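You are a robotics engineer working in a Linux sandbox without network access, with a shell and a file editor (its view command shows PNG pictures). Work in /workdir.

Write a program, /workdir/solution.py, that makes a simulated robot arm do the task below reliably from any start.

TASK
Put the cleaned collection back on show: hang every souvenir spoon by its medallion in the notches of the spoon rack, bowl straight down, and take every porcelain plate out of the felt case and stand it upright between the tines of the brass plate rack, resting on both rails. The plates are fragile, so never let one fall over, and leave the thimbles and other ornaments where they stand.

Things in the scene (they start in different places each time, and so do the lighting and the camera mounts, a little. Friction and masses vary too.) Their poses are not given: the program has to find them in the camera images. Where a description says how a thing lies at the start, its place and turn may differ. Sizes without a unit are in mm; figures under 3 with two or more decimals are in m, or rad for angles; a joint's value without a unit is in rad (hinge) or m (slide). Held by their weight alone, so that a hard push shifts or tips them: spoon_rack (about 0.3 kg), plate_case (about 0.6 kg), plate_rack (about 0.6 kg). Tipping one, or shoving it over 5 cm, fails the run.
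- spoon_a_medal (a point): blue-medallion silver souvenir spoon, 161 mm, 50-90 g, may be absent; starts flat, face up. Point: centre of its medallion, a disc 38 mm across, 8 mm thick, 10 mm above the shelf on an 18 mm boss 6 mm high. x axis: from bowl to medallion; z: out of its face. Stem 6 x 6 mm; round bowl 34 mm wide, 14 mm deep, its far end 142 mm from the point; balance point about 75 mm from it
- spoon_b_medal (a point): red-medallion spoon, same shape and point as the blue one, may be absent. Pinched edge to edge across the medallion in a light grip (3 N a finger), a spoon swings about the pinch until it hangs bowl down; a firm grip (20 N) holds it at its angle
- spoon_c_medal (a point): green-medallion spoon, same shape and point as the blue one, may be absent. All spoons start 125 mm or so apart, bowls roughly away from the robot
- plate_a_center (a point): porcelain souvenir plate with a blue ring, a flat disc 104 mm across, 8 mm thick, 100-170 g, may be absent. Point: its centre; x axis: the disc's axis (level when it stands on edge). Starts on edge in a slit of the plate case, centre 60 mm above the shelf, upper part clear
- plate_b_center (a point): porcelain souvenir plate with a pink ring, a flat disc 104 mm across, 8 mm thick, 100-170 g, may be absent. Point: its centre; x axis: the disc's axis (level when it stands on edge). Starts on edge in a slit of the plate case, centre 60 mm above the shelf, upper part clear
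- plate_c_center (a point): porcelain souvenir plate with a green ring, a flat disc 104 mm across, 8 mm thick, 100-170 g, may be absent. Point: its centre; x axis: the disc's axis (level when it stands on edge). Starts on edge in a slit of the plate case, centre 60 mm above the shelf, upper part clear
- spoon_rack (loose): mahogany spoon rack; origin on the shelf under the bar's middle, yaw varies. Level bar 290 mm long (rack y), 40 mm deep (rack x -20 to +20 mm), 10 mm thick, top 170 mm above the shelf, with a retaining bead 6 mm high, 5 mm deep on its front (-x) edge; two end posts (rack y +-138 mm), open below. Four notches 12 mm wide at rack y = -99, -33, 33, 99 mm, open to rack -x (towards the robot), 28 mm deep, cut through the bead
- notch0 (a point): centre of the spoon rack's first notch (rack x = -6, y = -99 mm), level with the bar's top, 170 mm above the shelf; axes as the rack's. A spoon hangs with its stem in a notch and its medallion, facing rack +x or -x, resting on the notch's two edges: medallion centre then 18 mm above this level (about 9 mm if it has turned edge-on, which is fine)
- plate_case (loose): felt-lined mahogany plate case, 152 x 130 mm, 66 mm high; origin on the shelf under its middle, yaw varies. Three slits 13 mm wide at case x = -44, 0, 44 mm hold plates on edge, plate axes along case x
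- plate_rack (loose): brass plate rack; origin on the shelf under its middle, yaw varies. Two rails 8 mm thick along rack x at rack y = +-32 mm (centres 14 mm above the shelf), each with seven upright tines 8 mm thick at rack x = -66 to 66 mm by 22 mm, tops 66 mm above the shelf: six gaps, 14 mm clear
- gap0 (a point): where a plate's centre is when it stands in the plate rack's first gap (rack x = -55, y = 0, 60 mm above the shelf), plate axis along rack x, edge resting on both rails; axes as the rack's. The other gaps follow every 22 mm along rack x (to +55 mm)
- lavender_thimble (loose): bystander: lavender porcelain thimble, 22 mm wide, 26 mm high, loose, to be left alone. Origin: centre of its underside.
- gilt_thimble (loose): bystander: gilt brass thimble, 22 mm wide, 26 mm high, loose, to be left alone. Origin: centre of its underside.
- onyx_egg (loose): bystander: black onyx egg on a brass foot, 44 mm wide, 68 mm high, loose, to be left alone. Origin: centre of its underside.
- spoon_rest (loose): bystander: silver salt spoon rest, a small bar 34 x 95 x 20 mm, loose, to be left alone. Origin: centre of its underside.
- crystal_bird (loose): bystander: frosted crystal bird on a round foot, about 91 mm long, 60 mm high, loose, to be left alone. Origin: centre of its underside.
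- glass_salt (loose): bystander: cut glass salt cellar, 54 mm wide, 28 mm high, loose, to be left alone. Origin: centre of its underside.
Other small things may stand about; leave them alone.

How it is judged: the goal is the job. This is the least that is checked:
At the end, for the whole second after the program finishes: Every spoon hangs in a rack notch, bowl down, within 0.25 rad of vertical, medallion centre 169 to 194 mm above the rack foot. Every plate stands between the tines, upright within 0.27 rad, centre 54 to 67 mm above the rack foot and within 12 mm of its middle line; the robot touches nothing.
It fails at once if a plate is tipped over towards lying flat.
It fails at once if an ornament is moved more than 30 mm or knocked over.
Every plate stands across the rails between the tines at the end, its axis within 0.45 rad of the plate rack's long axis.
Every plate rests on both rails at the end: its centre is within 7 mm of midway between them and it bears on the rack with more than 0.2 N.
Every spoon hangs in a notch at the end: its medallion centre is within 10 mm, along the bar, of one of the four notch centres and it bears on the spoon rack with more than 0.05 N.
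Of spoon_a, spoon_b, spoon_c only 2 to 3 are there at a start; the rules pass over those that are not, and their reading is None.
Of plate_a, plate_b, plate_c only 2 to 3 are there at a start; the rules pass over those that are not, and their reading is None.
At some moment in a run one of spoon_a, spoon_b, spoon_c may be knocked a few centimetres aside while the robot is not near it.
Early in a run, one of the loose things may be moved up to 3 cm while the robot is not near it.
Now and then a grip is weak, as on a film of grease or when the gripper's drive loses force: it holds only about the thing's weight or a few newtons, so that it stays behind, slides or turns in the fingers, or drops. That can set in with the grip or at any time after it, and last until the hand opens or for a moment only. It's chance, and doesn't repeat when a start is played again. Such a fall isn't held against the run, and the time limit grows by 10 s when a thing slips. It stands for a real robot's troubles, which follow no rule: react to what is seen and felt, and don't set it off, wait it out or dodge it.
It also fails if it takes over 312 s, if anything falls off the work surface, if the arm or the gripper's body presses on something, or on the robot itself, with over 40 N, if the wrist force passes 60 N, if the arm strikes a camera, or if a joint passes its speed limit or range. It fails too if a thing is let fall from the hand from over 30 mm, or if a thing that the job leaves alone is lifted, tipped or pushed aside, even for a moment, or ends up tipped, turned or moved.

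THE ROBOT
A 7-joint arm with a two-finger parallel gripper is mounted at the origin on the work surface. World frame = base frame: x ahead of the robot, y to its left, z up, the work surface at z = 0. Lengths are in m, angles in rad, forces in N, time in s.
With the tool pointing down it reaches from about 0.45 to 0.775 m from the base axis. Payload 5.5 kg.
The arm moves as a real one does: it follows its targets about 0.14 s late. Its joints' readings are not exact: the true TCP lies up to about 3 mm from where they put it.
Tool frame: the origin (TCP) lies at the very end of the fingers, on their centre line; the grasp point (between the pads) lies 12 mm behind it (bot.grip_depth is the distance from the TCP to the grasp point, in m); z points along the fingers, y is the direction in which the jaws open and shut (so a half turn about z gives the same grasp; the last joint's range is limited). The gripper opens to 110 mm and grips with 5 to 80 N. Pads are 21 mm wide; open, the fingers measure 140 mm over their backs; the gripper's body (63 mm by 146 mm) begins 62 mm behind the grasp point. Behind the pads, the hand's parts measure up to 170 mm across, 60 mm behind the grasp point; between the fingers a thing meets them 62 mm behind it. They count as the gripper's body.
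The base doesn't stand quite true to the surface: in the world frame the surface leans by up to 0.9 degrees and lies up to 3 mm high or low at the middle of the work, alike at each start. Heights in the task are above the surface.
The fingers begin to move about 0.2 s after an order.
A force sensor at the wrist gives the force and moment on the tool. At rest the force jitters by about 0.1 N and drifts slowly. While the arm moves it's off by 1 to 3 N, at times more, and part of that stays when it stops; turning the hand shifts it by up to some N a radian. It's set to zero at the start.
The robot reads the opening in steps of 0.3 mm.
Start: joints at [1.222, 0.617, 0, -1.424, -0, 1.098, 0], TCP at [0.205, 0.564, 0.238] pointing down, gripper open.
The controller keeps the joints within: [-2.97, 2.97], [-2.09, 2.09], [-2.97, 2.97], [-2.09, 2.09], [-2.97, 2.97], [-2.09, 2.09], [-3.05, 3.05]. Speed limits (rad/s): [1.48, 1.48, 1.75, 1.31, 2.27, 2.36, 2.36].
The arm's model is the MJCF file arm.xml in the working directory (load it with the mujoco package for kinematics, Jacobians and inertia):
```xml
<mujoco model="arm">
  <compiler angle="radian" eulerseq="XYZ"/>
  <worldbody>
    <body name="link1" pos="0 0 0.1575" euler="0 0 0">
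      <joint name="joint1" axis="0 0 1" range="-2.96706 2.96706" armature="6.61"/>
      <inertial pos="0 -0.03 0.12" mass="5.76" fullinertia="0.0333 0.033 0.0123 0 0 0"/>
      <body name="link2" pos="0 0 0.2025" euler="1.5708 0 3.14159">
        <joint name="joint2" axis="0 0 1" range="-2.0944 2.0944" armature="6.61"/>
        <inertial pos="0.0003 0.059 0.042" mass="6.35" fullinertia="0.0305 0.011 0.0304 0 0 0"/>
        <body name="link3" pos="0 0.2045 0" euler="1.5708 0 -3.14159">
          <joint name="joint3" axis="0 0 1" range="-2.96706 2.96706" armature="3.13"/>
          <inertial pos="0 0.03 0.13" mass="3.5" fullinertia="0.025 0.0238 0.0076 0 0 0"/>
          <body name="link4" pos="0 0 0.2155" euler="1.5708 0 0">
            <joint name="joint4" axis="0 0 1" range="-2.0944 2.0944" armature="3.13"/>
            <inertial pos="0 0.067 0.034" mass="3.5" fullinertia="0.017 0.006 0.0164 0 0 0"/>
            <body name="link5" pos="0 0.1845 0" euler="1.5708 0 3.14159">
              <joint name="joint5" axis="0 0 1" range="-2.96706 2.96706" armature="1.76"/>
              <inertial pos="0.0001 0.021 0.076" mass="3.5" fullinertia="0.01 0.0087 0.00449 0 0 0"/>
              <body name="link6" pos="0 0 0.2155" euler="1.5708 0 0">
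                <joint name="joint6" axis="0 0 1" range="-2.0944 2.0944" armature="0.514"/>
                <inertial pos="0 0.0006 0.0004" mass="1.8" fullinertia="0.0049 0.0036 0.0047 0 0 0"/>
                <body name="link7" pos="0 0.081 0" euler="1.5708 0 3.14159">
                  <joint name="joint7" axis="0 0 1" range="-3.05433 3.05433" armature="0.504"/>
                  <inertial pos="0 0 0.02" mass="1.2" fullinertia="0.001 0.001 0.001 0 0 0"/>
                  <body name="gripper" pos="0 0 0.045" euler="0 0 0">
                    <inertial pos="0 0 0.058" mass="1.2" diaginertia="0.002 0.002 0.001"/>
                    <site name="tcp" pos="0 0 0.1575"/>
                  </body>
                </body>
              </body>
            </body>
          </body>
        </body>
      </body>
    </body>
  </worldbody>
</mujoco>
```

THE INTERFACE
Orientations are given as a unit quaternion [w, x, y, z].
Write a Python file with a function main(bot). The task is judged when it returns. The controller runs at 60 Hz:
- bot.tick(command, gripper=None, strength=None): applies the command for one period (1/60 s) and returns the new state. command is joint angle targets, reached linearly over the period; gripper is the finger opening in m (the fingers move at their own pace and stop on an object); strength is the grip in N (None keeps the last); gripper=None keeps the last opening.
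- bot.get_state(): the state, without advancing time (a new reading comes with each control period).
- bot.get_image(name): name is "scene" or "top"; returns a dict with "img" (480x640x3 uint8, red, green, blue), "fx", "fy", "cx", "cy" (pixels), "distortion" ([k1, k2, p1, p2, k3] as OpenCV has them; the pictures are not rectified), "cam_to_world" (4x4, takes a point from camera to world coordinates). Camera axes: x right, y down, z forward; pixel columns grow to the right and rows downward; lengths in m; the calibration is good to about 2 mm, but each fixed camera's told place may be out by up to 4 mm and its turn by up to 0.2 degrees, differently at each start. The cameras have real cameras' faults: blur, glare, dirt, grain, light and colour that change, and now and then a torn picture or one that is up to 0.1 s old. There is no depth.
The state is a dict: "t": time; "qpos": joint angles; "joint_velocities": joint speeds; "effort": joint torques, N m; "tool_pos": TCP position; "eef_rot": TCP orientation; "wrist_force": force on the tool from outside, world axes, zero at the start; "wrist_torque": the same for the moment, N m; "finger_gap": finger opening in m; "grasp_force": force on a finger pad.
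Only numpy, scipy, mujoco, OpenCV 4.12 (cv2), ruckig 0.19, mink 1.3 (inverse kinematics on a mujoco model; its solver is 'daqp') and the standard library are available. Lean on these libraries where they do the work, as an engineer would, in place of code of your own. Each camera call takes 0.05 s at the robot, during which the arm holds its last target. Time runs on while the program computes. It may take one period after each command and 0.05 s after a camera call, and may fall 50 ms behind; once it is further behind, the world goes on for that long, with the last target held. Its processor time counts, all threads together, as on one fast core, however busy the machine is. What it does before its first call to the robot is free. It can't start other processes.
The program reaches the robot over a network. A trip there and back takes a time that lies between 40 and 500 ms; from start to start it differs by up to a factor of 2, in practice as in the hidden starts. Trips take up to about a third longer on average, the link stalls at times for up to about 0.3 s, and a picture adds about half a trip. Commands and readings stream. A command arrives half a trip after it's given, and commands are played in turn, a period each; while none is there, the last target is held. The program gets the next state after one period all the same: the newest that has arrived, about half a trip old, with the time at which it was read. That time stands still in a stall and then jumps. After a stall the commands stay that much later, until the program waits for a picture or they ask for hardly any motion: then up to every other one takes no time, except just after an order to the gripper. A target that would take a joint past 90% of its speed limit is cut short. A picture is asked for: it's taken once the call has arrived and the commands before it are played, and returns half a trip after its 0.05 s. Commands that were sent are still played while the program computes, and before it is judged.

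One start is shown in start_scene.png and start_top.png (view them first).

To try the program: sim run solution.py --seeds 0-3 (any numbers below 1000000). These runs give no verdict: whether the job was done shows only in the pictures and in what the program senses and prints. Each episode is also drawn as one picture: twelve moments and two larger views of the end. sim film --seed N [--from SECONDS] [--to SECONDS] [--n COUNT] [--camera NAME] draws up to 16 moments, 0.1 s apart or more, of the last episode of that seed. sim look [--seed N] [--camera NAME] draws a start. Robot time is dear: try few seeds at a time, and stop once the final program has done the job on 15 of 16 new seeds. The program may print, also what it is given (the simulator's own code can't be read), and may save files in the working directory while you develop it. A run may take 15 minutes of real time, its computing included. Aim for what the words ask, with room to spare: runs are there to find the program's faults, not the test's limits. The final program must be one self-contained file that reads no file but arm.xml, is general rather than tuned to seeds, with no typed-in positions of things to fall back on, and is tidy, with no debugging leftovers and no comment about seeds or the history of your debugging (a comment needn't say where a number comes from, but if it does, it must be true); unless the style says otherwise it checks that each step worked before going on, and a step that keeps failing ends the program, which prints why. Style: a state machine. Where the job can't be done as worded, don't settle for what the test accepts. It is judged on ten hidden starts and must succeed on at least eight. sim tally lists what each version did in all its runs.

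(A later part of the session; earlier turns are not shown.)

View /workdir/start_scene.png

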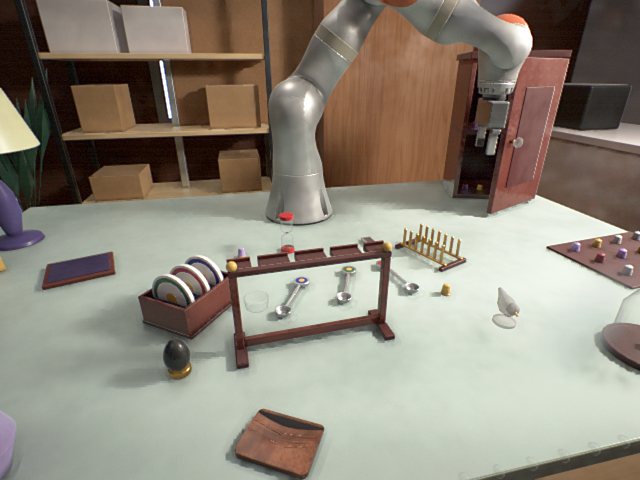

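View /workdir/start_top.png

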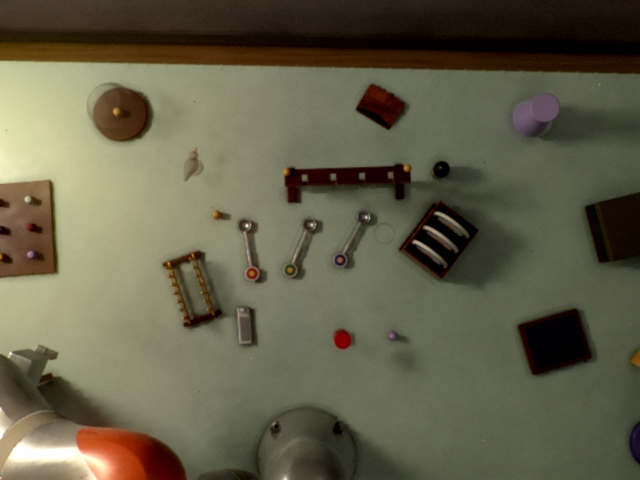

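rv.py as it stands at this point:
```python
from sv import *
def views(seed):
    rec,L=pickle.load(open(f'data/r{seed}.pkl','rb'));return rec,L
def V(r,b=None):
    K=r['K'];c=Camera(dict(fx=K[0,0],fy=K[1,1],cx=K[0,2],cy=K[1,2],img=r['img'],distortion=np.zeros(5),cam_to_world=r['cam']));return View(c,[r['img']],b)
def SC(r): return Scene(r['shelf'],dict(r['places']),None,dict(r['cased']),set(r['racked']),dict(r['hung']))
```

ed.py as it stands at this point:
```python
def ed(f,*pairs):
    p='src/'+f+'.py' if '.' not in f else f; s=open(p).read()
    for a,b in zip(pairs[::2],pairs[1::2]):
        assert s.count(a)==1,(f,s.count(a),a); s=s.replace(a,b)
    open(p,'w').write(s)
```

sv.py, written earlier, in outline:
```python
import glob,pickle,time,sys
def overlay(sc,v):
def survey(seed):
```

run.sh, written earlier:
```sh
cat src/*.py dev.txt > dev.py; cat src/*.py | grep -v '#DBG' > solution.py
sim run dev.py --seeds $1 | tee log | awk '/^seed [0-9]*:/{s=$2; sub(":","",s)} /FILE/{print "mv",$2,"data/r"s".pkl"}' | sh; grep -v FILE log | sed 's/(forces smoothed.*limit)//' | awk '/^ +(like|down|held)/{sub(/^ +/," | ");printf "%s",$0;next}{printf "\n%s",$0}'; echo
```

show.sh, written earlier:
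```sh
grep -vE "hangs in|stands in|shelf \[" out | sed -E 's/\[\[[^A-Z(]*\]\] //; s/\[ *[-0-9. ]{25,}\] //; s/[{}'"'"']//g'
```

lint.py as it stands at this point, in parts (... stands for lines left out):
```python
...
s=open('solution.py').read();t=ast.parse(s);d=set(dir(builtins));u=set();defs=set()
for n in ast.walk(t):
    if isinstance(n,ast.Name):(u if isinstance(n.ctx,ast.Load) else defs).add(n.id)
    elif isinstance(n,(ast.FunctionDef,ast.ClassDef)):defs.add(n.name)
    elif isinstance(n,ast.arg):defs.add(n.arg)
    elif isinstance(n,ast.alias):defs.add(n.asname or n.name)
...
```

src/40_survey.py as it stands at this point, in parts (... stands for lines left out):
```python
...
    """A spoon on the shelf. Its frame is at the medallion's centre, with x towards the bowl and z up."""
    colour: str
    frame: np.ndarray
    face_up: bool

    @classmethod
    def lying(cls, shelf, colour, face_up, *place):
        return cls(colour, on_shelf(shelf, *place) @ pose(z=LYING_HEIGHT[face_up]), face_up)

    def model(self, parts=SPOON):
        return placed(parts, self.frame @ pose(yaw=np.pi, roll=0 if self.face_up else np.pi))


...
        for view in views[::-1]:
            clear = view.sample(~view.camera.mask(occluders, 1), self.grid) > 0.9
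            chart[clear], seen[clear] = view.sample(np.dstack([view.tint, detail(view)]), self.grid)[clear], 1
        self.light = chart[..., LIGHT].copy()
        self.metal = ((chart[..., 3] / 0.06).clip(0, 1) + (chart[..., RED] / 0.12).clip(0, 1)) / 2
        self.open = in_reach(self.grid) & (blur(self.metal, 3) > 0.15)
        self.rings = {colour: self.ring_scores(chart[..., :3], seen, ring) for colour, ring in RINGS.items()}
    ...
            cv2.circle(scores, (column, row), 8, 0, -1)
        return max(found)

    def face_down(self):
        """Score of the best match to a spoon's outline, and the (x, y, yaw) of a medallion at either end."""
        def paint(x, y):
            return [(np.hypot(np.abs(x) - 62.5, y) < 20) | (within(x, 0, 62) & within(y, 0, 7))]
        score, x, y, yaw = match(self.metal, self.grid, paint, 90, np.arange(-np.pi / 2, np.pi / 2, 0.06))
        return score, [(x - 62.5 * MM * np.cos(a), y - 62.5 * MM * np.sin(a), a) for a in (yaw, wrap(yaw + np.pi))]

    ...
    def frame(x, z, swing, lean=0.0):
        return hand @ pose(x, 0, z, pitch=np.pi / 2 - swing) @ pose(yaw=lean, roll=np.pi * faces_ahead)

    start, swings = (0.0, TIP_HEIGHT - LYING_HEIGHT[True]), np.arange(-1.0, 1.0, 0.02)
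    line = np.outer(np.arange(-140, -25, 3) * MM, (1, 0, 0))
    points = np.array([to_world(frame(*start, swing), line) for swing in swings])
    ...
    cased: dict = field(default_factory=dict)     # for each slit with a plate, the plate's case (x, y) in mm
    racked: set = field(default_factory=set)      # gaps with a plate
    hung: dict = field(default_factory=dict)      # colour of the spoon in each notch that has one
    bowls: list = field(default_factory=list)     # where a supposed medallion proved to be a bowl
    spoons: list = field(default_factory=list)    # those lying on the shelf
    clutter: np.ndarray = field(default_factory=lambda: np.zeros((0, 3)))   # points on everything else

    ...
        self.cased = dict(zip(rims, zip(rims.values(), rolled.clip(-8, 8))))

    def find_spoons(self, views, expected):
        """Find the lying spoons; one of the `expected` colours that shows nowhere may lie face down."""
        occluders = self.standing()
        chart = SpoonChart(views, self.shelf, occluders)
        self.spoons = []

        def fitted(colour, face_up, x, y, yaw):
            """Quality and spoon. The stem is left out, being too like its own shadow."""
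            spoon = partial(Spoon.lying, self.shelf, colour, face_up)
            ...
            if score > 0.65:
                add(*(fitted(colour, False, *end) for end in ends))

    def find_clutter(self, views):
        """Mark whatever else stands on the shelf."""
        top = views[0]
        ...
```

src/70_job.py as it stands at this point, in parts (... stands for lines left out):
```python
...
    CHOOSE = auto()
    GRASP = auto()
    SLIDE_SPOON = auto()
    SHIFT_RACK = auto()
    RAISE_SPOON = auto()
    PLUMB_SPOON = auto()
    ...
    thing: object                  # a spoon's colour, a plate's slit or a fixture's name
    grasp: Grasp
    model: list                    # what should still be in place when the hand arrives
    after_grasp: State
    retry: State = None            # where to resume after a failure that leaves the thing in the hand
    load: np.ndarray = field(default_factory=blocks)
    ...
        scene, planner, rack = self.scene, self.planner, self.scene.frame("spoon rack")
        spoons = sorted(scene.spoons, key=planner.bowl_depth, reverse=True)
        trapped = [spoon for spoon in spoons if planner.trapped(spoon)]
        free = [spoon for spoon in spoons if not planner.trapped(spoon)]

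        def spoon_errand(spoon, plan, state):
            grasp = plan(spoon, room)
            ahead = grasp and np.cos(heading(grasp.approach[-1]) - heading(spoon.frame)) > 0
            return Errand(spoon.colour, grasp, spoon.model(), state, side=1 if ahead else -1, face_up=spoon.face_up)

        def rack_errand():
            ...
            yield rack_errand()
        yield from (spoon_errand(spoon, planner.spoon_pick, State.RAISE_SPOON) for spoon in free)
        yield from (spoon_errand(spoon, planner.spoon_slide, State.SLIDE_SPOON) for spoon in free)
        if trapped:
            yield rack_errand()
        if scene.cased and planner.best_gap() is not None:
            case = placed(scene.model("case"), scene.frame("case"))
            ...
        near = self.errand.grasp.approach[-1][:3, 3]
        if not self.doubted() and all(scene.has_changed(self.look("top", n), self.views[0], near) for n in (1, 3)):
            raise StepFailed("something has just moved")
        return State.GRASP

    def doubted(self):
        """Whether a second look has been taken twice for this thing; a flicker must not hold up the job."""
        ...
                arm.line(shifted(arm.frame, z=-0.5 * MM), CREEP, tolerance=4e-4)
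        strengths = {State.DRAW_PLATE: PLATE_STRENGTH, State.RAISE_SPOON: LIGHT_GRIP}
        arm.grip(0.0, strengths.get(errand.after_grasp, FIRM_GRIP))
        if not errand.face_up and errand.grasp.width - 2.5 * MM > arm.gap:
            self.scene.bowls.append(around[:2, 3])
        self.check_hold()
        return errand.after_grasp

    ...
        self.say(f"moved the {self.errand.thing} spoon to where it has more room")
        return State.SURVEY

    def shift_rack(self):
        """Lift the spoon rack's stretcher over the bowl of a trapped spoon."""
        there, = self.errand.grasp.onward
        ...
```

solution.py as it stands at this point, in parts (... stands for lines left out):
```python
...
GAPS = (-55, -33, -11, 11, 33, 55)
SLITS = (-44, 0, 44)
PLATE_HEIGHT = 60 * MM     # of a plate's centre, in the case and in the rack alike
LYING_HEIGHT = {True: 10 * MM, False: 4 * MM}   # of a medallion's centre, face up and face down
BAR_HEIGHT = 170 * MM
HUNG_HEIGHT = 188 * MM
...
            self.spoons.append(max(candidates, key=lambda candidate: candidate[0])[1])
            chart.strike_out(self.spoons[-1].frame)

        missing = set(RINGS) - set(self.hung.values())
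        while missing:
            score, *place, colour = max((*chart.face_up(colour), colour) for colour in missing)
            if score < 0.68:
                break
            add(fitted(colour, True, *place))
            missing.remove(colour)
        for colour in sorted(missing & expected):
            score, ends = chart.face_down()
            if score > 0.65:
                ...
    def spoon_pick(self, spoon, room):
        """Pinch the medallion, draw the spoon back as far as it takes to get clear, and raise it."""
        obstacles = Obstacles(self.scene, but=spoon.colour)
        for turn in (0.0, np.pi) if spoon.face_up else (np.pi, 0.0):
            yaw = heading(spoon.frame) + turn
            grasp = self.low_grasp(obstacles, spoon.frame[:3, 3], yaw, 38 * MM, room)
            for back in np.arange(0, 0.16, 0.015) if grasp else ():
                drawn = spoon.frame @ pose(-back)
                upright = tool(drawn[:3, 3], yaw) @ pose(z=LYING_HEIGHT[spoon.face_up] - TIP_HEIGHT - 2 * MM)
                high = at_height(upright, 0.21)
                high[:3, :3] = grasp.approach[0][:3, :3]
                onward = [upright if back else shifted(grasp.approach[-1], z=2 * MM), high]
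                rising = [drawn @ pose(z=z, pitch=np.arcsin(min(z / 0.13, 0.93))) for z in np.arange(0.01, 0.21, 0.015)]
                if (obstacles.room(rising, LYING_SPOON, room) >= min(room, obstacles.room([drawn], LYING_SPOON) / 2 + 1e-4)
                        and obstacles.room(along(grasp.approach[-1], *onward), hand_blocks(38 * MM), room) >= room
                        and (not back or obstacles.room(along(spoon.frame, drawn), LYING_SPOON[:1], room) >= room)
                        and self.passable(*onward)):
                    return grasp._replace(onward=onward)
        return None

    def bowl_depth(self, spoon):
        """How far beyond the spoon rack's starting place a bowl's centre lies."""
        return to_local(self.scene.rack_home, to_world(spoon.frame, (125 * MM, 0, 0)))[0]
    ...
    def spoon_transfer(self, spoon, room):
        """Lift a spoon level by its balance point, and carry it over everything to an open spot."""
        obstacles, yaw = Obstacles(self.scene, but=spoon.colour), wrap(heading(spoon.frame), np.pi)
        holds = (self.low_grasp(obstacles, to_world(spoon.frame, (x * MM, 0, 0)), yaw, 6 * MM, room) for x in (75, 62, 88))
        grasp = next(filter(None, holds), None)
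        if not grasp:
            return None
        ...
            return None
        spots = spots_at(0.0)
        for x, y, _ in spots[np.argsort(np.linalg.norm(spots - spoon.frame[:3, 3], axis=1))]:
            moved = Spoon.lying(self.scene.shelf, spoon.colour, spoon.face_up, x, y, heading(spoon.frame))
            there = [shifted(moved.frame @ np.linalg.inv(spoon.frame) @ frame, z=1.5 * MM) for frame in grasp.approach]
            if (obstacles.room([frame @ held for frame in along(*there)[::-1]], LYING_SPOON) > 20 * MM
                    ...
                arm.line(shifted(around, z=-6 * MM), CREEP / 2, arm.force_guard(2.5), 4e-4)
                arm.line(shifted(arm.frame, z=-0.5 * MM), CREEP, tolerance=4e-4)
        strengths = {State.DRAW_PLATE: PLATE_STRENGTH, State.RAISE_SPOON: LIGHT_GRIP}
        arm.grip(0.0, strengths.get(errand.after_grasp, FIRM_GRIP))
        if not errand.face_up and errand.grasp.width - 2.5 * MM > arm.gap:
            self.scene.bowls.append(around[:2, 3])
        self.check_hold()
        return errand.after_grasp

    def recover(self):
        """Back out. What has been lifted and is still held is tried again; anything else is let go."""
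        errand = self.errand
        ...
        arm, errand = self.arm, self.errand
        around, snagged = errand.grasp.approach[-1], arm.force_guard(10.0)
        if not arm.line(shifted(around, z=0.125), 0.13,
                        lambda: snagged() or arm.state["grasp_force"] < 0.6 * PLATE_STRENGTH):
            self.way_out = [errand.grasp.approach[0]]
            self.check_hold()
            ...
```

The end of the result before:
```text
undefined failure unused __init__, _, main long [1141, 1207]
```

```bash
cd /workdir; sed -i 's/ast.ClassDef))/ast.ClassDef,ast.ExceptHandler))/' lint.py; sh run.sh 100,101,105,43 > out; sh show.sh
```

```text
undefined set() unused _, __init__, main long [1141, 1207]

seed 100: ran (237.09 s, 15.36 s of it while the program computed)
  peaks : wrist_N: 9.1, joint_speed: 0.78
       34 hands: 9, g: 0.94, b: 0.87, r: 0.87 (red, RAISE_SPOON) | held 0.2 -6.8 sw0.42 ln0.01 q0.73 | held 0.9 -7.2 sw0.07 ln0.01 q0.72 | held 11.3 -2.1 sw0.11 ln-0.00 q0.92 | down at 5.3 peak 8.2
       66 app: [0.337, 0.16], g: 0.94, b: 0.86 (blue, RAISE_SPOON) | held 1.0 -6.8 sw0.45 ln-0.03 q0.82 | held 0.7 -7.2 sw0.08 ln-0.01 q0.87 | held 5.7 -4.6 sw0.10 ln-0.02 q0.93 | down at 5.2 peak 7.3
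       99 app: [0.305, 0.14], g: 0.94 (green, SLIDE_SPOON)
    111.5 s  moved the green spoon to where it has more room
       113 g: 0.94 (green, RAISE_SPOON)
    124.3 s  RAISE_SPOON failed: the thing is not in the hand (opening 0.6 mm)
       127 g: 0.92 (green, RAISE_SPOON)
    137.8 s  RAISE_SPOON failed: the thing is not in the hand (opening 0.6 mm)
       140 g: 0.94 (green, RAISE_SPOON) | held 0.3 -6.6 sw0.22 ln-0.01 q0.85 | held 0.8 -5.9 sw0.14 ln-0.01 q0.88 | held 2.7 -5.2 sw0.15 ln-0.00 q0.89 | down at 6.1 peak 6.2
       170 app: [0.347, 0.133] (-44, DRAW_PLATE) | down at 25.2 peak 6.8
       191 app: 0.4 (0, DRAW_PLATE) | down at 25.0 peak 6.4
       212 app: 0.33 (44, DRAW_PLATE) | down at 25.3 peak 9.9
       234 app: 0.45 [] None
    233.8 s  done: 3 spoons hang and 3 plates stand
seed 101: ran (189.72 s, 15.01 s of it while the program computed)
  peaks : wrist_N: 9.67, joint_speed: 0.78
       39 hands: 9, r: 0.95, b: 0.93, g: 0.41 (red, RAISE_SPOON) | held 2.3 -6.0 sw0.17 ln-0.01 q0.82 | held 2.4 -6.0 sw0.06 ln-0.01 q0.84 | held 2.9 -5.7 sw0.07 ln-0.01 q0.90 | down at 4.8 peak 10.4
       72 app: [0.274, 0.196], b: 0.92, g: 0.42 (blue, RAISE_SPOON)
     84.2 s  RAISE_SPOON failed: the thing is not in the hand (opening 0.6 mm)
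       88 b: 0.94, g: 0.42 (blue, RAISE_SPOON) | held 2.5 -6.1 sw0.24 ln-0.01 q0.81 | held 2.6 -6.1 sw0.10 ln-0.02 q0.82 | held 2.7 -6.3 sw0.11 ln-0.01 q0.88 | down at 4.7 peak 7.2
       121 app: [0.348, 0.188], g: 0.41 (-44, DRAW_PLATE) | down at 23.8 peak 8.9
       143 app: 0.47, g: 0.53 (0, DRAW_PLATE) | down at 26.8 peak 8.8
       164 app: 0.29, g: 0.54 (44, DRAW_PLATE) | down at 24.1 peak 9.9
       186 app: 0.4, g: 0.6 [] None
    185.8 s  done: 2 spoons hang and 3 plates stand
seed 105: ran (200.14 s, 13.69 s of it while the program computed)
  peaks : wrist_N: 12.71, joint_speed: 0.78
       36 hands: 9, g: 0.95, b: 0.88, r: 0.47 (green, RAISE_SPOON) | held 1.8 -6.4 sw0.35 ln-0.01 q0.74 | held 2.4 -6.0 sw0.05 ln-0.00 q0.84 | held 2.3 -6.3 sw0.06 ln0.00 q0.89 | down at 4.8 peak 8.0
       68 app: [0.245, 0.218], b: 0.88, r: 0.46 (blue, SLIDE_SPOON)
     81.0 s  moved the blue spoon to where it has more room
       83 b: 0.87, r: 0.46 (blue, RAISE_SPOON)
     95.8 s  RAISE_SPOON failed: the thing is not in the hand (opening 0.6 mm)
       99 b: 0.91, r: 0.47 (blue, RAISE_SPOON) | held 1.4 -6.8 sw0.31 ln-0.00 q0.61 | held 1.7 -6.9 sw-0.04 ln-0.01 q0.66 | held 1.7 -7.1 sw-0.02 ln0.00 q0.85 | down at 4.0 peak 7.5
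       129 app: [0.279, 0.201], r: 0.47 (-44, DRAW_PLATE) | down at 21.7 peak 14.5
       150 app: 0.37, r: 0.47 (0, DRAW_PLATE) | down at 22.6 peak 12.0
       173 app: 0.26, r: 0.51 (44, DRAW_PLATE) | down at 22.1 peak 7.2
       196 app: 0.37, r: 0.48 [] None
    196.3 s  done: 2 spoons hang and 3 plates stand
seed 43: ran (235.17 s, 16.86 s of it while the program computed)
  peaks : wrist_N: 22.01, joint_speed: 0.78
       34 hands: 9, r: 0.95, b: 0.93, g: 0.58 (red, SLIDE_SPOON)
     49.1 s  moved the red spoon to where it has more room | like 0.20
       51 r: 0.95, b: 0.94, g: 0.58 (spoon rack, SHIFT_RACK) | down at 2.2 peak 23.1
     64.2 s  moved the spoon rack to free a spoon that lay under it | like 0.02
       66 b: 0.93, r: 0.92, g: 0.56 (red, RAISE_SPOON) | held 2.7 0.5 sw0.16 ln-0.00 q0.84 | held 2.6 0.4 sw0.17 ln0.00 q0.85 | held 3.1 0.3 sw-0.09 ln0.01 q0.91 | held 4.6 1.5 sw-0.08 ln0.01 q0.93 | down at 11.8 peak 6.8
       103 app: [0.236, 0.17], b: 0.93, g: 0.55 (blue, SLIDE_SPOON)
    121.9 s  moved the blue spoon to where it has more room
       124 b: 0.88, g: 0.45 (blue, RAISE_SPOON) | held 1.9 -5.8 sw0.22 ln-0.03 q0.83 | held 2.1 -5.9 sw0.10 ln-0.03 q0.84 | held 3.2 -5.0 sw0.11 ln-0.02 q0.90 | down at 5.8 peak 6.9
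       153 app: [0.243, 0.158], g: 0.54 (-44, DRAW_PLATE) | down at 23.5 peak 16.1
       175 app: 0.57, g: 0.48 (0, DRAW_PLATE)
    184.2 s  DRAW_PLATE failed: the thing is not in the hand (opening 0.6 mm)
       189 g: 0.56 (0, DRAW_PLATE) | down at 24.4 peak 12.3
       209 app: 0.35, g: 0.57 (44, DRAW_PLATE) | down at 23.9 peak 18.0
       231 app: 0.54, g: 0.63 [] None
    231.4 s  done: 2 spoons hang and 3 plates stand
4 run
```

```bash
cd /workdir; python - <<'E'
from rv import *
np.set_printoptions(precision=1,linewidth=220)
for s in (100,101,105,43,1):
    rec,L=views(s);on=(L[:,8]>.3);st=np.nonzero(on[1:]&~on[:-1])[0]+1
    for i in st:
        if L[i,3]<.02 and L[i,7]>.03 or (s==43 and 180<L[i,0]<184):
            j=i+np.argmin(on[i:]);print(s,'t%.1f dur %.1f z0 %.1f zend %.0f'%(L[i,0],L[j,0]-L[i,0],L[i,3]*1e3,L[j,3]*1e3),'F',L[i+4:min(j,i+100):12,8],'Fz',(L[i:min(j+6,i+100):6,6]-L[i-10:i,6].mean()))
E
```

```text
100 t43.4 dur 20.0 z0 1.7 zend 180 F [5. 5. 5. 5. 5. 5. 5. 5.] Fz [-0.   0.1 -0.1 -0.  -0.5 -0.2 -0.2 -0.5 -1.3 -1.6 -1.9 -1.6 -1.6 -0.1 -0.3 -0.7 -0.1]
100 t75.4 dur 20.4 z0 2.8 zend 181 F [5. 5. 5. 5. 5. 5. 5. 5.] Fz [-0.  -0.1  0.   0.  -0.5 -0.5 -0.6 -1.  -1.8 -1.8 -1.3 -1.3 -1.  -1.  -0.7 -0.5 -0.5]
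100 t121.9 dur 0.9 z0 4.8 zend 16 F [5.  1.6 1.5 1.5 1.5] Fz [ 0.  -0.1  0.1  0.  -0.1  0.   0.  -0.2 -1.3 -1.6 -0.8]
100 t135.4 dur 0.9 z0 4.8 zend 16 F [5.  2.4 2.3 2.3 2.3] Fz [ 0.1  0.1  0.1 -0.1 -0.3 -0.2 -0.3 -0.7 -1.4 -1.7 -0.7]
100 t149.2 dur 17.5 z0 4.8 zend 180 F [5. 5. 5. 5. 5. 5. 5. 5.] Fz [ 0.2  0.   0.2 -0.1 -0.5 -0.5 -0.3 -0.4 -1.6 -2.3 -1.1 -0.3 -0.5 -0.3 -0.1 -0.  -0.7]
101 t48.8 dur 20.4 z0 3.2 zend 181 F [5. 5. 5. 5. 5. 5. 5. 5.] Fz [-0.2  0.1 -0.1 -0.  -0.7 -0.2 -0.4 -0.8 -1.8 -2.  -1.9 -0.9 -1.2 -0.3 -0.4 -0.6 -1.7]
101 t81.7 dur 1.3 z0 1.9 zend 59 F [5.  4.6 4.6 4.6 4.6 4.6 4.6] Fz [ 0.1  0.   0.1 -0.  -0.5 -0.5 -0.1 -0.4 -0.7 -1.3 -1.8 -0.4 -0.8 -0.6 -0.1]
101 t97.2 dur 20.8 z0 1.9 zend 180 F [5. 5. 5. 5. 5. 5. 5. 5.] Fz [-0.2  0.2  0.1  0.2 -0.5 -0.4 -0.1 -0.5 -1.4 -1.4 -1.4 -1.   0.1 -1.  -0.6 -0.7 -1.7]
105 t45.9 dur 18.8 z0 2.7 zend 181 F [5. 5. 5. 5. 5. 5. 5. 5.] Fz [ 0.   0.1 -0.  -0.1 -0.4 -0.1 -0.5 -0.6 -1.  -1.6 -1.4 -0.7 -0.8 -0.7 -1.2 -0.3 -1.2]
105 t93.3 dur 1.2 z0 0.7 zend 49 F [5.  4.7 4.7 4.7 4.7 4.7] Fz [ 0.3  0.2 -0.2  0.  -0.3 -0.8 -0.2 -0.8 -1.2 -1.9 -2.1 -0.5 -0.7 -1.1]
105 t109.0 dur 16.8 z0 0.6 zend 181 F [5. 5. 5. 5. 5. 5. 5. 5.] Fz [ 0.1  0.3  0.3  0.3 -0.5 -0.6 -0.4 -0.4 -1.5 -1.2 -2.4 -0.  -0.2 -0.1 -0.9 -0.7 -0.9]
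43 t45.0 dur 1.1 z0 5.2 zend 5 F [20. 20. 20. 20. 20. 20.] Fz [-0.4 -0.   0.1  0.1 -0.9 -1.2 -0.3 -0.3  0.2  0.1  0.1  0.4]
43 t75.5 dur 24.1 z0 3.1 zend 189 F [5. 5. 5. 5. 5. 5. 5. 5.] Fz [-0.1 -0.   0.1  0.1 -0.5 -0.6 -0.3 -0.8 -1.  -1.9 -0.9 -0.9 -1.1 -0.3 -0.  -1.4 -0.8]
43 t132.4 dur 17.3 z0 5.2 zend 182 F [5. 5. 5. 5. 5. 5. 5. 5.] Fz [ 0.1 -0.1 -0.1 -0.1 -0.2 -0.6 -0.4 -0.8 -1.8 -1.3 -1.6 -0.5 -0.7 -2.1 -1.9 -1.3 -1.4]
43 t183.0 dur 0.8 z0 75.8 zend 111 F [12.   9.   8.8  8.8] Fz [ 0.5 -0.1 -0.1  0.  -1.1 -2.8 -1.5 -1.  -1.   0.5]
1 t44.0 dur 1.2 z0 2.6 zend 3 F [20. 20. 20. 20. 20. 20.] Fz [-0.2 -0.  -0.   0.  -0.8 -0.8  0.6  0.7  1.7  1.4  1.7  1.8  0.2]
1 t104.7 dur 1.6 z0 3.1 zend 3 F [20. 20. 20. 20. 20. 20. 20. 20.] Fz [ 0.2 -0.1 -0.1  0.2 -0.5 -0.9 -0.9 -0.5 -0.1  0.5  1.8  2.2  2.7  3.   3.3  3.1 -0.3]
1 t121.4 dur 16.0 z0 3.1 zend 181 F [5. 5. 5. 5. 5. 5. 5. 5.] Fz [ 0.   0.1 -0.  -0.  -0.5 -0.4 -0.4 -0.9 -2.1 -2.2 -2.3 -1.2 -1.6 -1.4 -0.4 -0.5 -1. ]
1 t151.0 dur 1.3 z0 1.6 zend 3 F [20. 20. 20. 20. 20. 20. 20.] Fz [ 0.2  0.2  0.3  0.1 -0.2 -0.4 -0.3 -0.6 -0.3 -0.2 -0.1 -0.2 -0.3 -0.5 -0. ]
1 t166.6 dur 1.4 z0 2.2 zend 2 F [20. 20. 20. 20. 20. 20. 20.] Fz [-0.1  0.2 -0.   0.2 -0.1 -1.   0.1  1.8  2.   2.5  2.1  1.7  2.1  1.9 -0.2]
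1 t197.1 dur 18.7 z0 1.3 zend 180 F [5. 5. 5. 5. 5. 5. 5. 5.] Fz [ 0.2  0.3  0.5  0.4 -0.3 -0.5 -0.3 -0.3 -1.2 -2.2 -2.6 -1.3 -0.5 -1.3 -1.2 -2.1 -0.5]
1 t228.1 dur 18.6 z0 1.8 zend 184 F [5. 5. 5. 5. 5. 5. 5. 5.] Fz [-0.2 -0.2 -0.2 -0.3 -0.7 -0.2  0.  -0.6 -1.7 -1.6 -1.2 -0.5 -0.8 -1.1 -1.6 -0.5 -0.9]
```

```bash
cd /workdir; export OMP_NUM_THREADS=1 OPENBLAS_NUM_THREADS=1; python - <<'E'
from rv import *
for s in (100,101,105,1,33,8,5):
    rec,L=views(s);on=(L[:,8]>.3);st=np.nonzero(on[1:]&~on[:-1])[0]+1
    print(s,[(round(float(L[i+8:i+100,8].min()),1),round(float(L[i+8:i+100,8].max()),1)) for i in st if .07<L[i,3]<.09])
E
python - <<'E'
from ed import ed
ed('70_job','''        arm.grip(0.0, strengths.get(errand.after_grasp, FIRM_GRIP))
''','''        self.close_soundly(strengths.get(errand.after_grasp, FIRM_GRIP))
''','''    def recover(''','''    def close_soundly(self, strength):
        """Close the fingers, and take hold afresh if the pads report less force than was ordered."""
        for tries_left in (2, 1, 0):
            self.arm.grip(0.0, strength)
            self.arm.wait(0.1)
            if self.arm.state["grasp_force"] > 0.95 * strength or not self.holding() or not tries_left:
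                return
            self.say("the grip is weak; taking hold again")
            self.arm.grip(self.errand.grasp.opening, strength)

    def recover(''','0.6 * PLATE_STRENGTH','0.85 * PLATE_STRENGTH')
ed('40_survey','''            if score < 0.68:
                break
            add(fitted(colour, True, *place))
            missing.remove(colour)
''','''            if score > (0.68 if colour in expected or not expected else 0.8):
                add(fitted(colour, True, *place))
            sought.remove(colour)
''','''        missing = set(RINGS) - set(self.hung.values())
        while missing:''','''        sought = set(RINGS) - set(self.hung.values())
        while sought:''','for colour in missing)','for colour in sought)','sorted(missing & expected)','sorted(expected - set(self.hung.values()) - {spoon.colour for spoon in self.spoons})')
E
cp dev.txt dev0.txt; cat >> dev.txt <<'E'
_en=DevJob.enter_notch;DROPPED=set()
def en(s):
    if s.errand.thing not in DROPPED:
        DROPPED.add(s.errand.thing);s.say('TEST DROP');s.arm.grip(.044,5);s.arm.grip(0,5)
    return _en(s)
DevJob.enter_notch=en
DevJob.draw_plate=lambda s:State.DONE
E
sh run.sh 101,102 > out; cp dev.txt dev1.txt; cp dev0.txt dev.txt; sh show.sh
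```

```text
100 [(12.0, 12.0), (12.0, 12.0), (12.0, 12.0)]
101 [(12.0, 12.0), (12.0, 12.0), (12.0, 12.0)]
105 [(12.0, 12.0), (12.0, 12.0), (12.0, 12.0)]
1 [(12.0, 12.0), (12.0, 12.0), (12.0, 12.0)]
33 [(12.0, 12.0), (12.0, 12.0), (12.0, 12.0)]
8 [(12.0, 12.0), (12.0, 12.0), (12.0, 12.0)]
5 [(12.0, 12.0), (12.0, 12.0), (12.0, 12.0)]
undefined set() unused main, __init__, _ long [1140, 1206]

seed 101: ran (157.18 s, 10.37 s of it while the program computed)
  peaks : wrist_N: 9.96, joint_speed: 0.78
       37 hands: 9, r: 0.95, b: 0.92, g: 0.42 (red, RAISE_SPOON) | held 1.9 -6.3 sw0.17 ln-0.01 q0.81 | held 2.0 -6.3 sw0.07 ln-0.01 q0.86
     57.3 s  TEST DROP
     63.1 s  ENTER_NOTCH failed: the thing is not in the hand (opening 0.6 mm)
       67 app: [0.002, 0.179], r: 0.94, b: 0.92, g: 0.43 (blue, RAISE_SPOON) | held 2.0 -6.3 sw0.25 ln-0.01 q0.82 | held 2.1 -6.5 sw0.10 ln-0.01 q0.84
     86.8 s  TEST DROP
     93.1 s  ENTER_NOTCH failed: the thing is not in the hand (opening 0.6 mm)
       97 app: [0.002, 0.007], r: 0.94, g: 0.49, b: 0.35, down: 0.58 (red, SLIDE_SPOON)
    115.4 s  moved the red spoon to where it has more room
       117 r: 0.92, g: 0.51, b: 0.34, down: 0.62 (red, RAISE_SPOON) | held 2.6 -4.6 sw0.19 ln-0.04 q0.81 | held 2.2 -4.8 sw0.05 ln-0.04 q0.81 | held 2.0 -5.2 sw0.05 ln-0.04 q0.85 | down at 5.6 peak 8.2
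       147 app: [0.283, 0.166], g: 0.5, b: 0.33, down: 0.61 (-44, DRAW_PLATE)
    155.8 s  done: 1 spoons hang and 0 plates stand
seed 102: ran (226.98 s, 17.77 s of it while the program computed)
  peaks : wrist_N: 10.17, joint_speed: 0.78
       38 hands: 9, r: 0.95, g: 0.93, b: 0.91 (red, RAISE_SPOON) | held 0.9 -6.8 sw0.23 ln0.00 q0.80 | held 1.6 -6.5 sw0.09 ln0.01 q0.85
     54.8 s  TEST DROP
     60.5 s  ENTER_NOTCH failed: the thing is not in the hand (opening 0.6 mm)
       64 app: [0.002, 0.001], g: 0.94, r: 0.93, b: 0.9 (blue, RAISE_SPOON) | held 1.9 -5.4 sw0.26 ln-0.01 q0.82 | held 2.0 -5.3 sw0.16 ln-0.01 q0.84 | held 2.0 -5.2 sw-0.05 ln-0.01 q0.76
     87.9 s  TEST DROP
     93.9 s  ENTER_NOTCH failed: the thing is not in the hand (opening 0.6 mm)
       97 app: [0.002, 0.057], g: 0.94, r: 0.93, b: 0.36, down: 0.81, ends: [0.81, 0.76] (blue, RAISE_SPOON)
    112.2 s  GRASP failed: the thing is not in the hand (opening 33.8 mm)
       118 g: 0.94, r: 0.93, b: 0.32, down: 0.8, ends: [-0.15, 0.73] (red, SLIDE_SPOON)
    133.0 s  moved the red spoon to where it has more room
       135 r: 0.95, g: 0.94, b: 0.35, down: 0.8, ends: [-0.16, 0.72] (green, RAISE_SPOON) | held 1.2 -6.9 sw0.42 ln0.02 q0.84 | held 2.0 -6.8 sw0.07 ln0.01 q0.82
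    154.0 s  TEST DROP
    159.8 s  ENTER_NOTCH failed: the thing is not in the hand (opening 0.6 mm)
       163 app: [0.002, 0.001], r: 0.95, g: 0.48, b: 0.32, down: 0.7, ends: [0.8, 0.78] (green, RAISE_SPOON)
    178.7 s  GRASP failed: the thing is not in the hand (opening 14.0 mm)
       184 r: 0.95, g: 0.48, b: 0.34, down: 0.69, ends: [0.37, 0.46] (red, RAISE_SPOON) | held 0.2 -6.6 sw0.23 ln0.02 q0.83 | held 0.6 -6.7 sw0.10 ln0.02 q0.84 | held 1.5 -6.0 sw0.10 ln0.01 q0.82 | down at 4.4 peak 9.3
       215 app: [0.301, 0.198], g: 0.48, b: 0.31, down: 0.7, ends: [0.4, 0.47] (-44, DRAW_PLATE)
    225.5 s  done: 1 spoons hang and 0 plates stand
2 run
```

```bash
cd /workdir; export OMP_NUM_THREADS=1 OPENBLAS_NUM_THREADS=1; cp data/r101.pkl data/r9101.pkl; cp data/r102.pkl data/r9102.pkl; cat > fd.py <<'E'
from rv import *
o=[]
for s,n,ex in((9101,2,'red blue'),(9102,2,'red blue green'),(9102,5,'red blue green'),(9102,7,'red blue green')):
    rec,L=views(s);i=[i for i,r in enumerate(rec) if r['st']=='survey'][::2][n];vs=[V(r) for r in rec[i:i+2]];sc=SC(rec[i+2]);sc.find_spoons(vs,set(ex.split()));sc.find_clutter(vs)
    P=Planner(sc,Kinematics());print(sc.dbg,[(x.colour,x.face_up,x.frame[:2,3],round(heading(x.frame),2),bool(P.spoon_pick(x,.004)),bool(P.spoon_slide(x,.004))) for x in sc.spoons])
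    o.append(np.hstack([overlay(sc,vs[0])[340:740,450:1000],cv2.resize(rec[i]['img'][210:343,270:470,::-1],(600,400),interpolation=2),cv2.resize(rec[i+1]['img'][220:353,130:380,::-1],(750,400),interpolation=2)]))
cv2.imwrite('pics/b.png',np.vstack(o))
E
python fd.py
```

View /workdir/pics/b.png

```text
{'r': 0.94, 'g': 0.49, 'b': 0.35, 'down': 0.58, 'salt': (115.0, array([ 0.59, -0.18]))} [('red', True, array([0.546, 0.208]), np.float64(0.18), False, True)]
{'g': 0.94, 'r': 0.93, 'b': 0.37, 'down': 0.81, 'ends': [0.81, 0.76], 'salt': (126.12, array([ 0.66, -0.25]))} [('green', True, array([0.446, 0.02 ]), np.float64(-0.3), False, True), ('red', True, array([ 0.541, -0.044]), np.float64(-1.33), False, True), ('blue', False, array([ 0.565, -0.24 ]), np.float64(-0.84), True, True)]
{'r': 0.95, 'g': 0.48, 'b': 0.32, 'down': 0.7, 'ends': [0.8, 0.79], 'salt': (117.57, array([ 0.66, -0.25]))} [('red', True, array([ 0.492, -0.044]), np.float64(-1.32), True, True), ('blue', False, array([ 0.566, -0.241]), np.float64(-0.84), True, True), ('green', False, array([ 0.612, -0.178]), np.float64(0.62), True, True)]
{'g': 0.48, 'b': 0.31, 'down': 0.7, 'ends': [0.4, 0.47], 'salt': (122.92, array([ 0.66, -0.25]))} [('blue', False, array([ 0.566, -0.241]), np.float64(-0.84), True, True), ('green', False, array([0.695, 0.073]), np.float64(-1.64), False, False)]
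```

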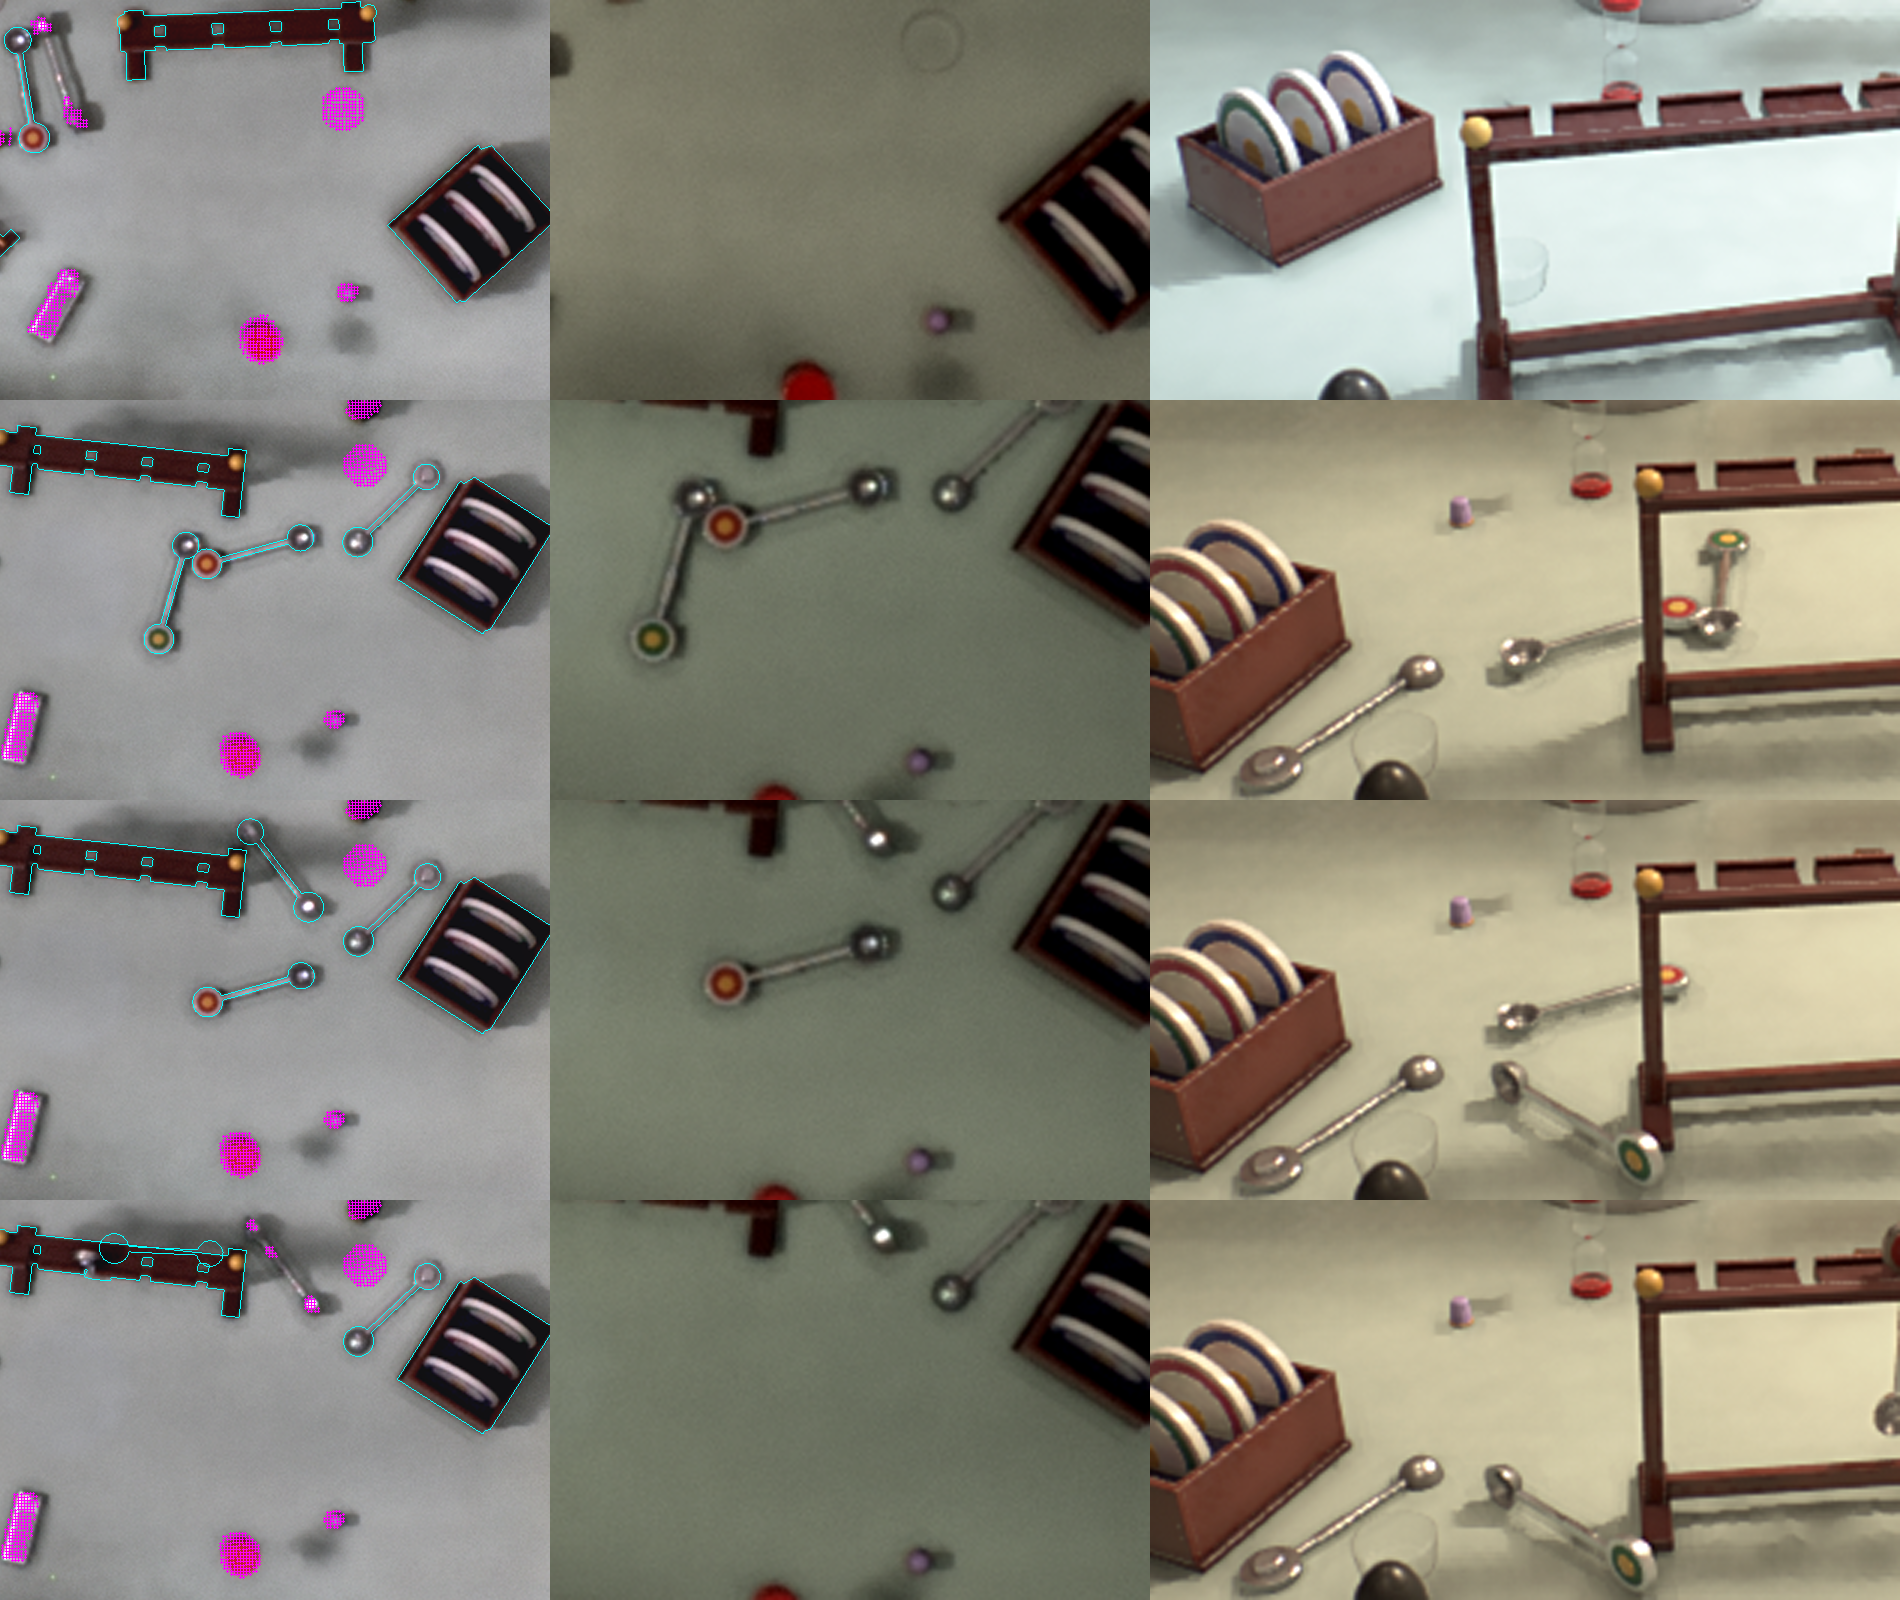

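```bash
cd /workdir; export OMP_NUM_THREADS=1 OPENBLAS_NUM_THREADS=1; python - <<'E'
from ed import ed
ed('10_models',"LYING_HEIGHT = {True: 10 * MM, False: 4 * MM}   # of a medallion's centre, face up and face down","""FACE_UP, FACE_DOWN = 0, 2  # quarter turns of a lying spoon about its stem; at 1 and -1 it is on edge
LYING_HEIGHT = {FACE_UP: 10 * MM, FACE_DOWN: 4 * MM, 1: 18.5 * MM, -1: 18.5 * MM}   # of the medallion's centre""")
s=open('src/40_survey.py').read()
a=s.index("        def fitted(");b=s.index("    def find_clutter")
s=s[:a]+'''        def add(spoon):
            self.spoons.append(spoon)
            chart.strike_out(spoon.frame)

        def face_up(colour, x, y, yaw):
            """The stem is left out of the fit, being too like its own shadow."""
            spoon = partial(Spoon.lying, self.shelf, colour, FACE_UP)
            spot, _ = fit(views, lambda v: spoon(*v, yaw).model(MEDALLION), (x, y), (MM, MM), occluders, 5)
            turn, _ = fit(views, lambda v: spoon(*spot, *v).model(BOWL), [yaw], [0.01], occluders, 5)
            return spoon(*spot, *turn)

        def fallen(colour, lie, place):
            """A spoon supposed to lie in one way, and how well that explains the views."""
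            def model(values):
                return Spoon.lying(self.shelf, colour, lie, *values).model()
            place, _ = fit(views, model, place, (MM, MM, 0.01), occluders, 6)
            qualities = [fit([view], model, place, (MM, MM, 0.01), occluders, 1)[1] for view in views]
            self.dbg.setdefault('lies', []).append((lie, *np.round(qualities, 2).tolist()))  #DBG
            return Spoon.lying(self.shelf, colour, lie, *place), np.dot(qualities, (1, 2))

        sought = set(RINGS) - set(self.hung.values())
        while sought:
            score, *place, colour = max((*chart.face_up(colour), colour) for colour in sought)
            self.dbg[colour[0]] = round(float(score), 2)  #DBG
            if score > (0.68 if colour in expected or not expected else 0.8):
                add(face_up(colour, *place))
            sought.remove(colour)
        for colour in sorted(expected - set(self.hung.values()) - {spoon.colour for spoon in self.spoons}):
            score, ends = chart.faceless()
            self.dbg['down' + colour[0]] = round(float(score), 2)  #DBG
            if score > 0.55:
                add(max((fallen(colour, lie, end) for end in ends for lie in LYING_HEIGHT), key=lambda f: f[1])[0])

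'''+s[b:]
open('src/40_survey.py','w').write(s)
ed('40_survey','    face_up: bool\n','    lie: int\n','colour, face_up, *place):','colour, lie, *place):','[face_up]), face_up)','[lie]), lie)','roll=0 if self.face_up else np.pi','roll=self.lie * np.pi / 2',
"    bowls: list = field(default_factory=list)     # where a supposed medallion proved to be a bowl\n","",'def face_down','def faceless','y) < 20) | (within(x, 0, 62) & within(y, 0, 7))','y) < 14) | (within(x, 0, 80) & within(y, 0, 7))',
'match(self.metal, self.grid, paint, 90, np.arange(-np.pi / 2, np.pi / 2, 0.06))','match(self.metal * self.from_above, self.grid, paint, 96, np.arange(-1.57, 1.57, 0.05))',"        self.light = chart[..., LIGHT].copy()\n","        self.from_above = clear\n",'may lie face down','may have fallen face down or on edge')
ed('40_survey','LYING_HEIGHT[True]','LYING_HEIGHT[FACE_UP]','Find the lying spoons; one of the `expected` colours that','Find the lying spoons; an `expected` colour that')
ed('60_plan','if spoon.face_up else','if spoon.lie == FACE_UP else','[spoon.face_up]','[spoon.lie]','spoon.face_up, x, y','spoon.lie, x, y',
'''        holds = (self.low_grasp(obstacles, to_world(spoon.frame, (x * MM, 0, 0)), yaw, 6 * MM, room) for x in (75, 62, 88))''','''        holds = (self.low_grasp(obstacles, to_world(spoon.frame, (x * MM, 0, 0)), yaw, 6 * MM, room)
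                 for x in (75, 62, 88))''',
'''                if (obstacles.room(rising, LYING_SPOON, room) >= min(room, obstacles.room([drawn], LYING_SPOON) / 2 + 1e-4)
''','''                least = min(room, obstacles.room([drawn], LYING_SPOON) / 2 + 0.1 * MM)
                if (obstacles.room(rising, LYING_SPOON, room) >= least
''','''    def bowl_depth''','''    def spoon_topple(self, spoon, room):
        """Push a spoon that stands on edge over onto its back, with closed fingers at the top of either end."""
        obstacles, yaw = Obstacles(self.scene, but=spoon.colour), wrap(heading(spoon.frame), np.pi)
        for x in (0.0, 125 * MM):
            start, end = (tool(to_world(spoon.frame, (x, spoon.lie * y * MM, 7 * MM)), yaw) for y in (33, -4))
            way = [at_height(start, SAFE_HEIGHT), start, end, at_height(end, SAFE_HEIGHT)]
            if obstacles.room(along(*way), hand_blocks(0.0)) >= room and self.passable(*way):
                return Grasp(way[:2], 0.0, 0.0, [end], way[3:])
        return None

    def bowl_depth''')
ed('70_job','    SHIFT_RACK = auto()','    TOPPLE_SPOON = auto()\n    SHIFT_RACK = auto()',
'''        free = [spoon for spoon in spoons if not planner.trapped(spoon)]
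''','''        on_edge = [spoon for spoon in spoons if spoon.lie % 2]
        free = [spoon for spoon in spoons if not planner.trapped(spoon) and not spoon.lie % 2]
''',' -1, face_up=spoon.face_up)',' -1,\n                          face_up=spoon.lie == FACE_UP)','''        if trapped:
''','''        yield from (spoon_errand(spoon, planner.spoon_topple, State.TOPPLE_SPOON) for spoon in on_edge)
        if trapped:
''','        return State.GRASP\n','        return State.TOPPLE_SPOON if self.errand.action is State.TOPPLE_SPOON else State.GRASP\n',
'''        if not errand.face_up and errand.grasp.width - 2.5 * MM > arm.gap:
            self.scene.bowls.append(around[:2, 3])
''','','''    def shift_rack''','''    def topple_spoon(self):
        grasp = self.errand.grasp
        self.arm.tick(gripper=0.0, strength=FIRM_GRIP)
        self.travel(grasp.approach[0])
        self.way_out = [grasp.approach[0]]
        self.feel_to(grasp.approach[1], 0.2, 12.0)
        self.way_out = list(grasp.leaving)
        self.feel_to(grasp.onward[0], 0.05, 5.0)
        self.withdraw()
        self.say(f"tipped the {self.errand.thing} spoon off its edge")
        return State.SURVEY

    def shift_rack''')
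E
sed -i 's/after_grasp: State/action: State/; s/after_grasp/action/g' src/70_job.py dev*.txt; sed -i 's/x.face_up/x.lie/; s/bool(P.spoon_slide(x,.004))/bool(P.spoon_topple(x,.004))/' fd.py; python fd.py; python -c "
from sv import *
print(pose(yaw=np.pi,roll=np.pi/2)[:3,2])"
```

```text
{'r': 0.94, 'g': 0.49, 'b': 0.35, 'downb': 0.54, 'salt': (115.0, array([ 0.59, -0.18]))} [('red', 0, array([0.546, 0.208]), np.float64(0.18), False, True)]
{'g': 0.94, 'r': 0.93, 'b': 0.37, 'downb': 0.74, 'lies': [(0, 0.42, 0.28), (2, 0.56, 0.36), (1, 0.33, 0.05), (-1, 0.08, 0.04), (0, 0.22, 0.15), (2, 0.22, 0.4), (1, 0.03, 0.05), (-1, 0.35, 0.02)], 'salt': (126.16, array([ 0.66, -0.25]))} [('green', 0, array([0.446, 0.02 ]), np.float64(-0.3), False, True), ('red', 0, array([ 0.541, -0.044]), np.float64(-1.33), False, True), ('blue', 2, array([ 0.566, -0.241]), np.float64(-0.84), True, False)]
{'r': 0.95, 'g': 0.48, 'b': 0.32, 'downb': 0.72, 'lies': [(0, 0.44, 0.29), (2, 0.31, 0.23), (1, 0.2, 0.5), (-1, 0.14, 0.54), (0, 0.03, 0.32), (2, 0.03, 0.26), (1, 0.08, 0.56), (-1, 0.02, 0.48), (0, 0.46, 0.27), (2, 0.58, 0.34), (1, 0.34, 0.05), (-1, 0.14, 0.05), (0, 0.3, 0.14), (2, 0.31, 0.38), (1, 0.04, 0.07), (-1, 0.38, 0.02)], 'downg': 0.72, 'salt': (116.82, array([ 0.66, -0.25]))} [('red', 0, array([ 0.492, -0.044]), np.float64(-1.32), True, True), ('blue', -1, array([ 0.614, -0.177]), np.float64(0.62), True, True), ('green', 2, array([ 0.567, -0.241]), np.float64(-0.84), True, False)]
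{'g': 0.48, 'b': 0.31, 'downb': 0.7, 'lies': [(0, 0.45, 0.27), (2, 0.55, 0.35), (1, 0.36, 0.06), (-1, 0.23, 0.08), (0, 0.32, 0.14), (2, 0.32, 0.39), (1, 0.26, 0.05), (-1, 0.37, 0.02), (0, 0.45, 0.27), (2, 0.32, 0.22), (1, 0.23, 0.41), (-1, 0.12, 0.5), (0, 0.02, 0.31), (2, 0.04, 0.29), (1, 0.07, 0.51), (-1, 0.02, 0.45)], 'downg': 0.68, 'salt': (123.84, array([ 0.66, -0.25]))} [('blue', 2, array([ 0.567, -0.242]), np.float64(-0.85), True, False), ('green', -1, array([ 0.616, -0.181]), np.float64(0.6), True, True)]
[0. 1. 0.]
```

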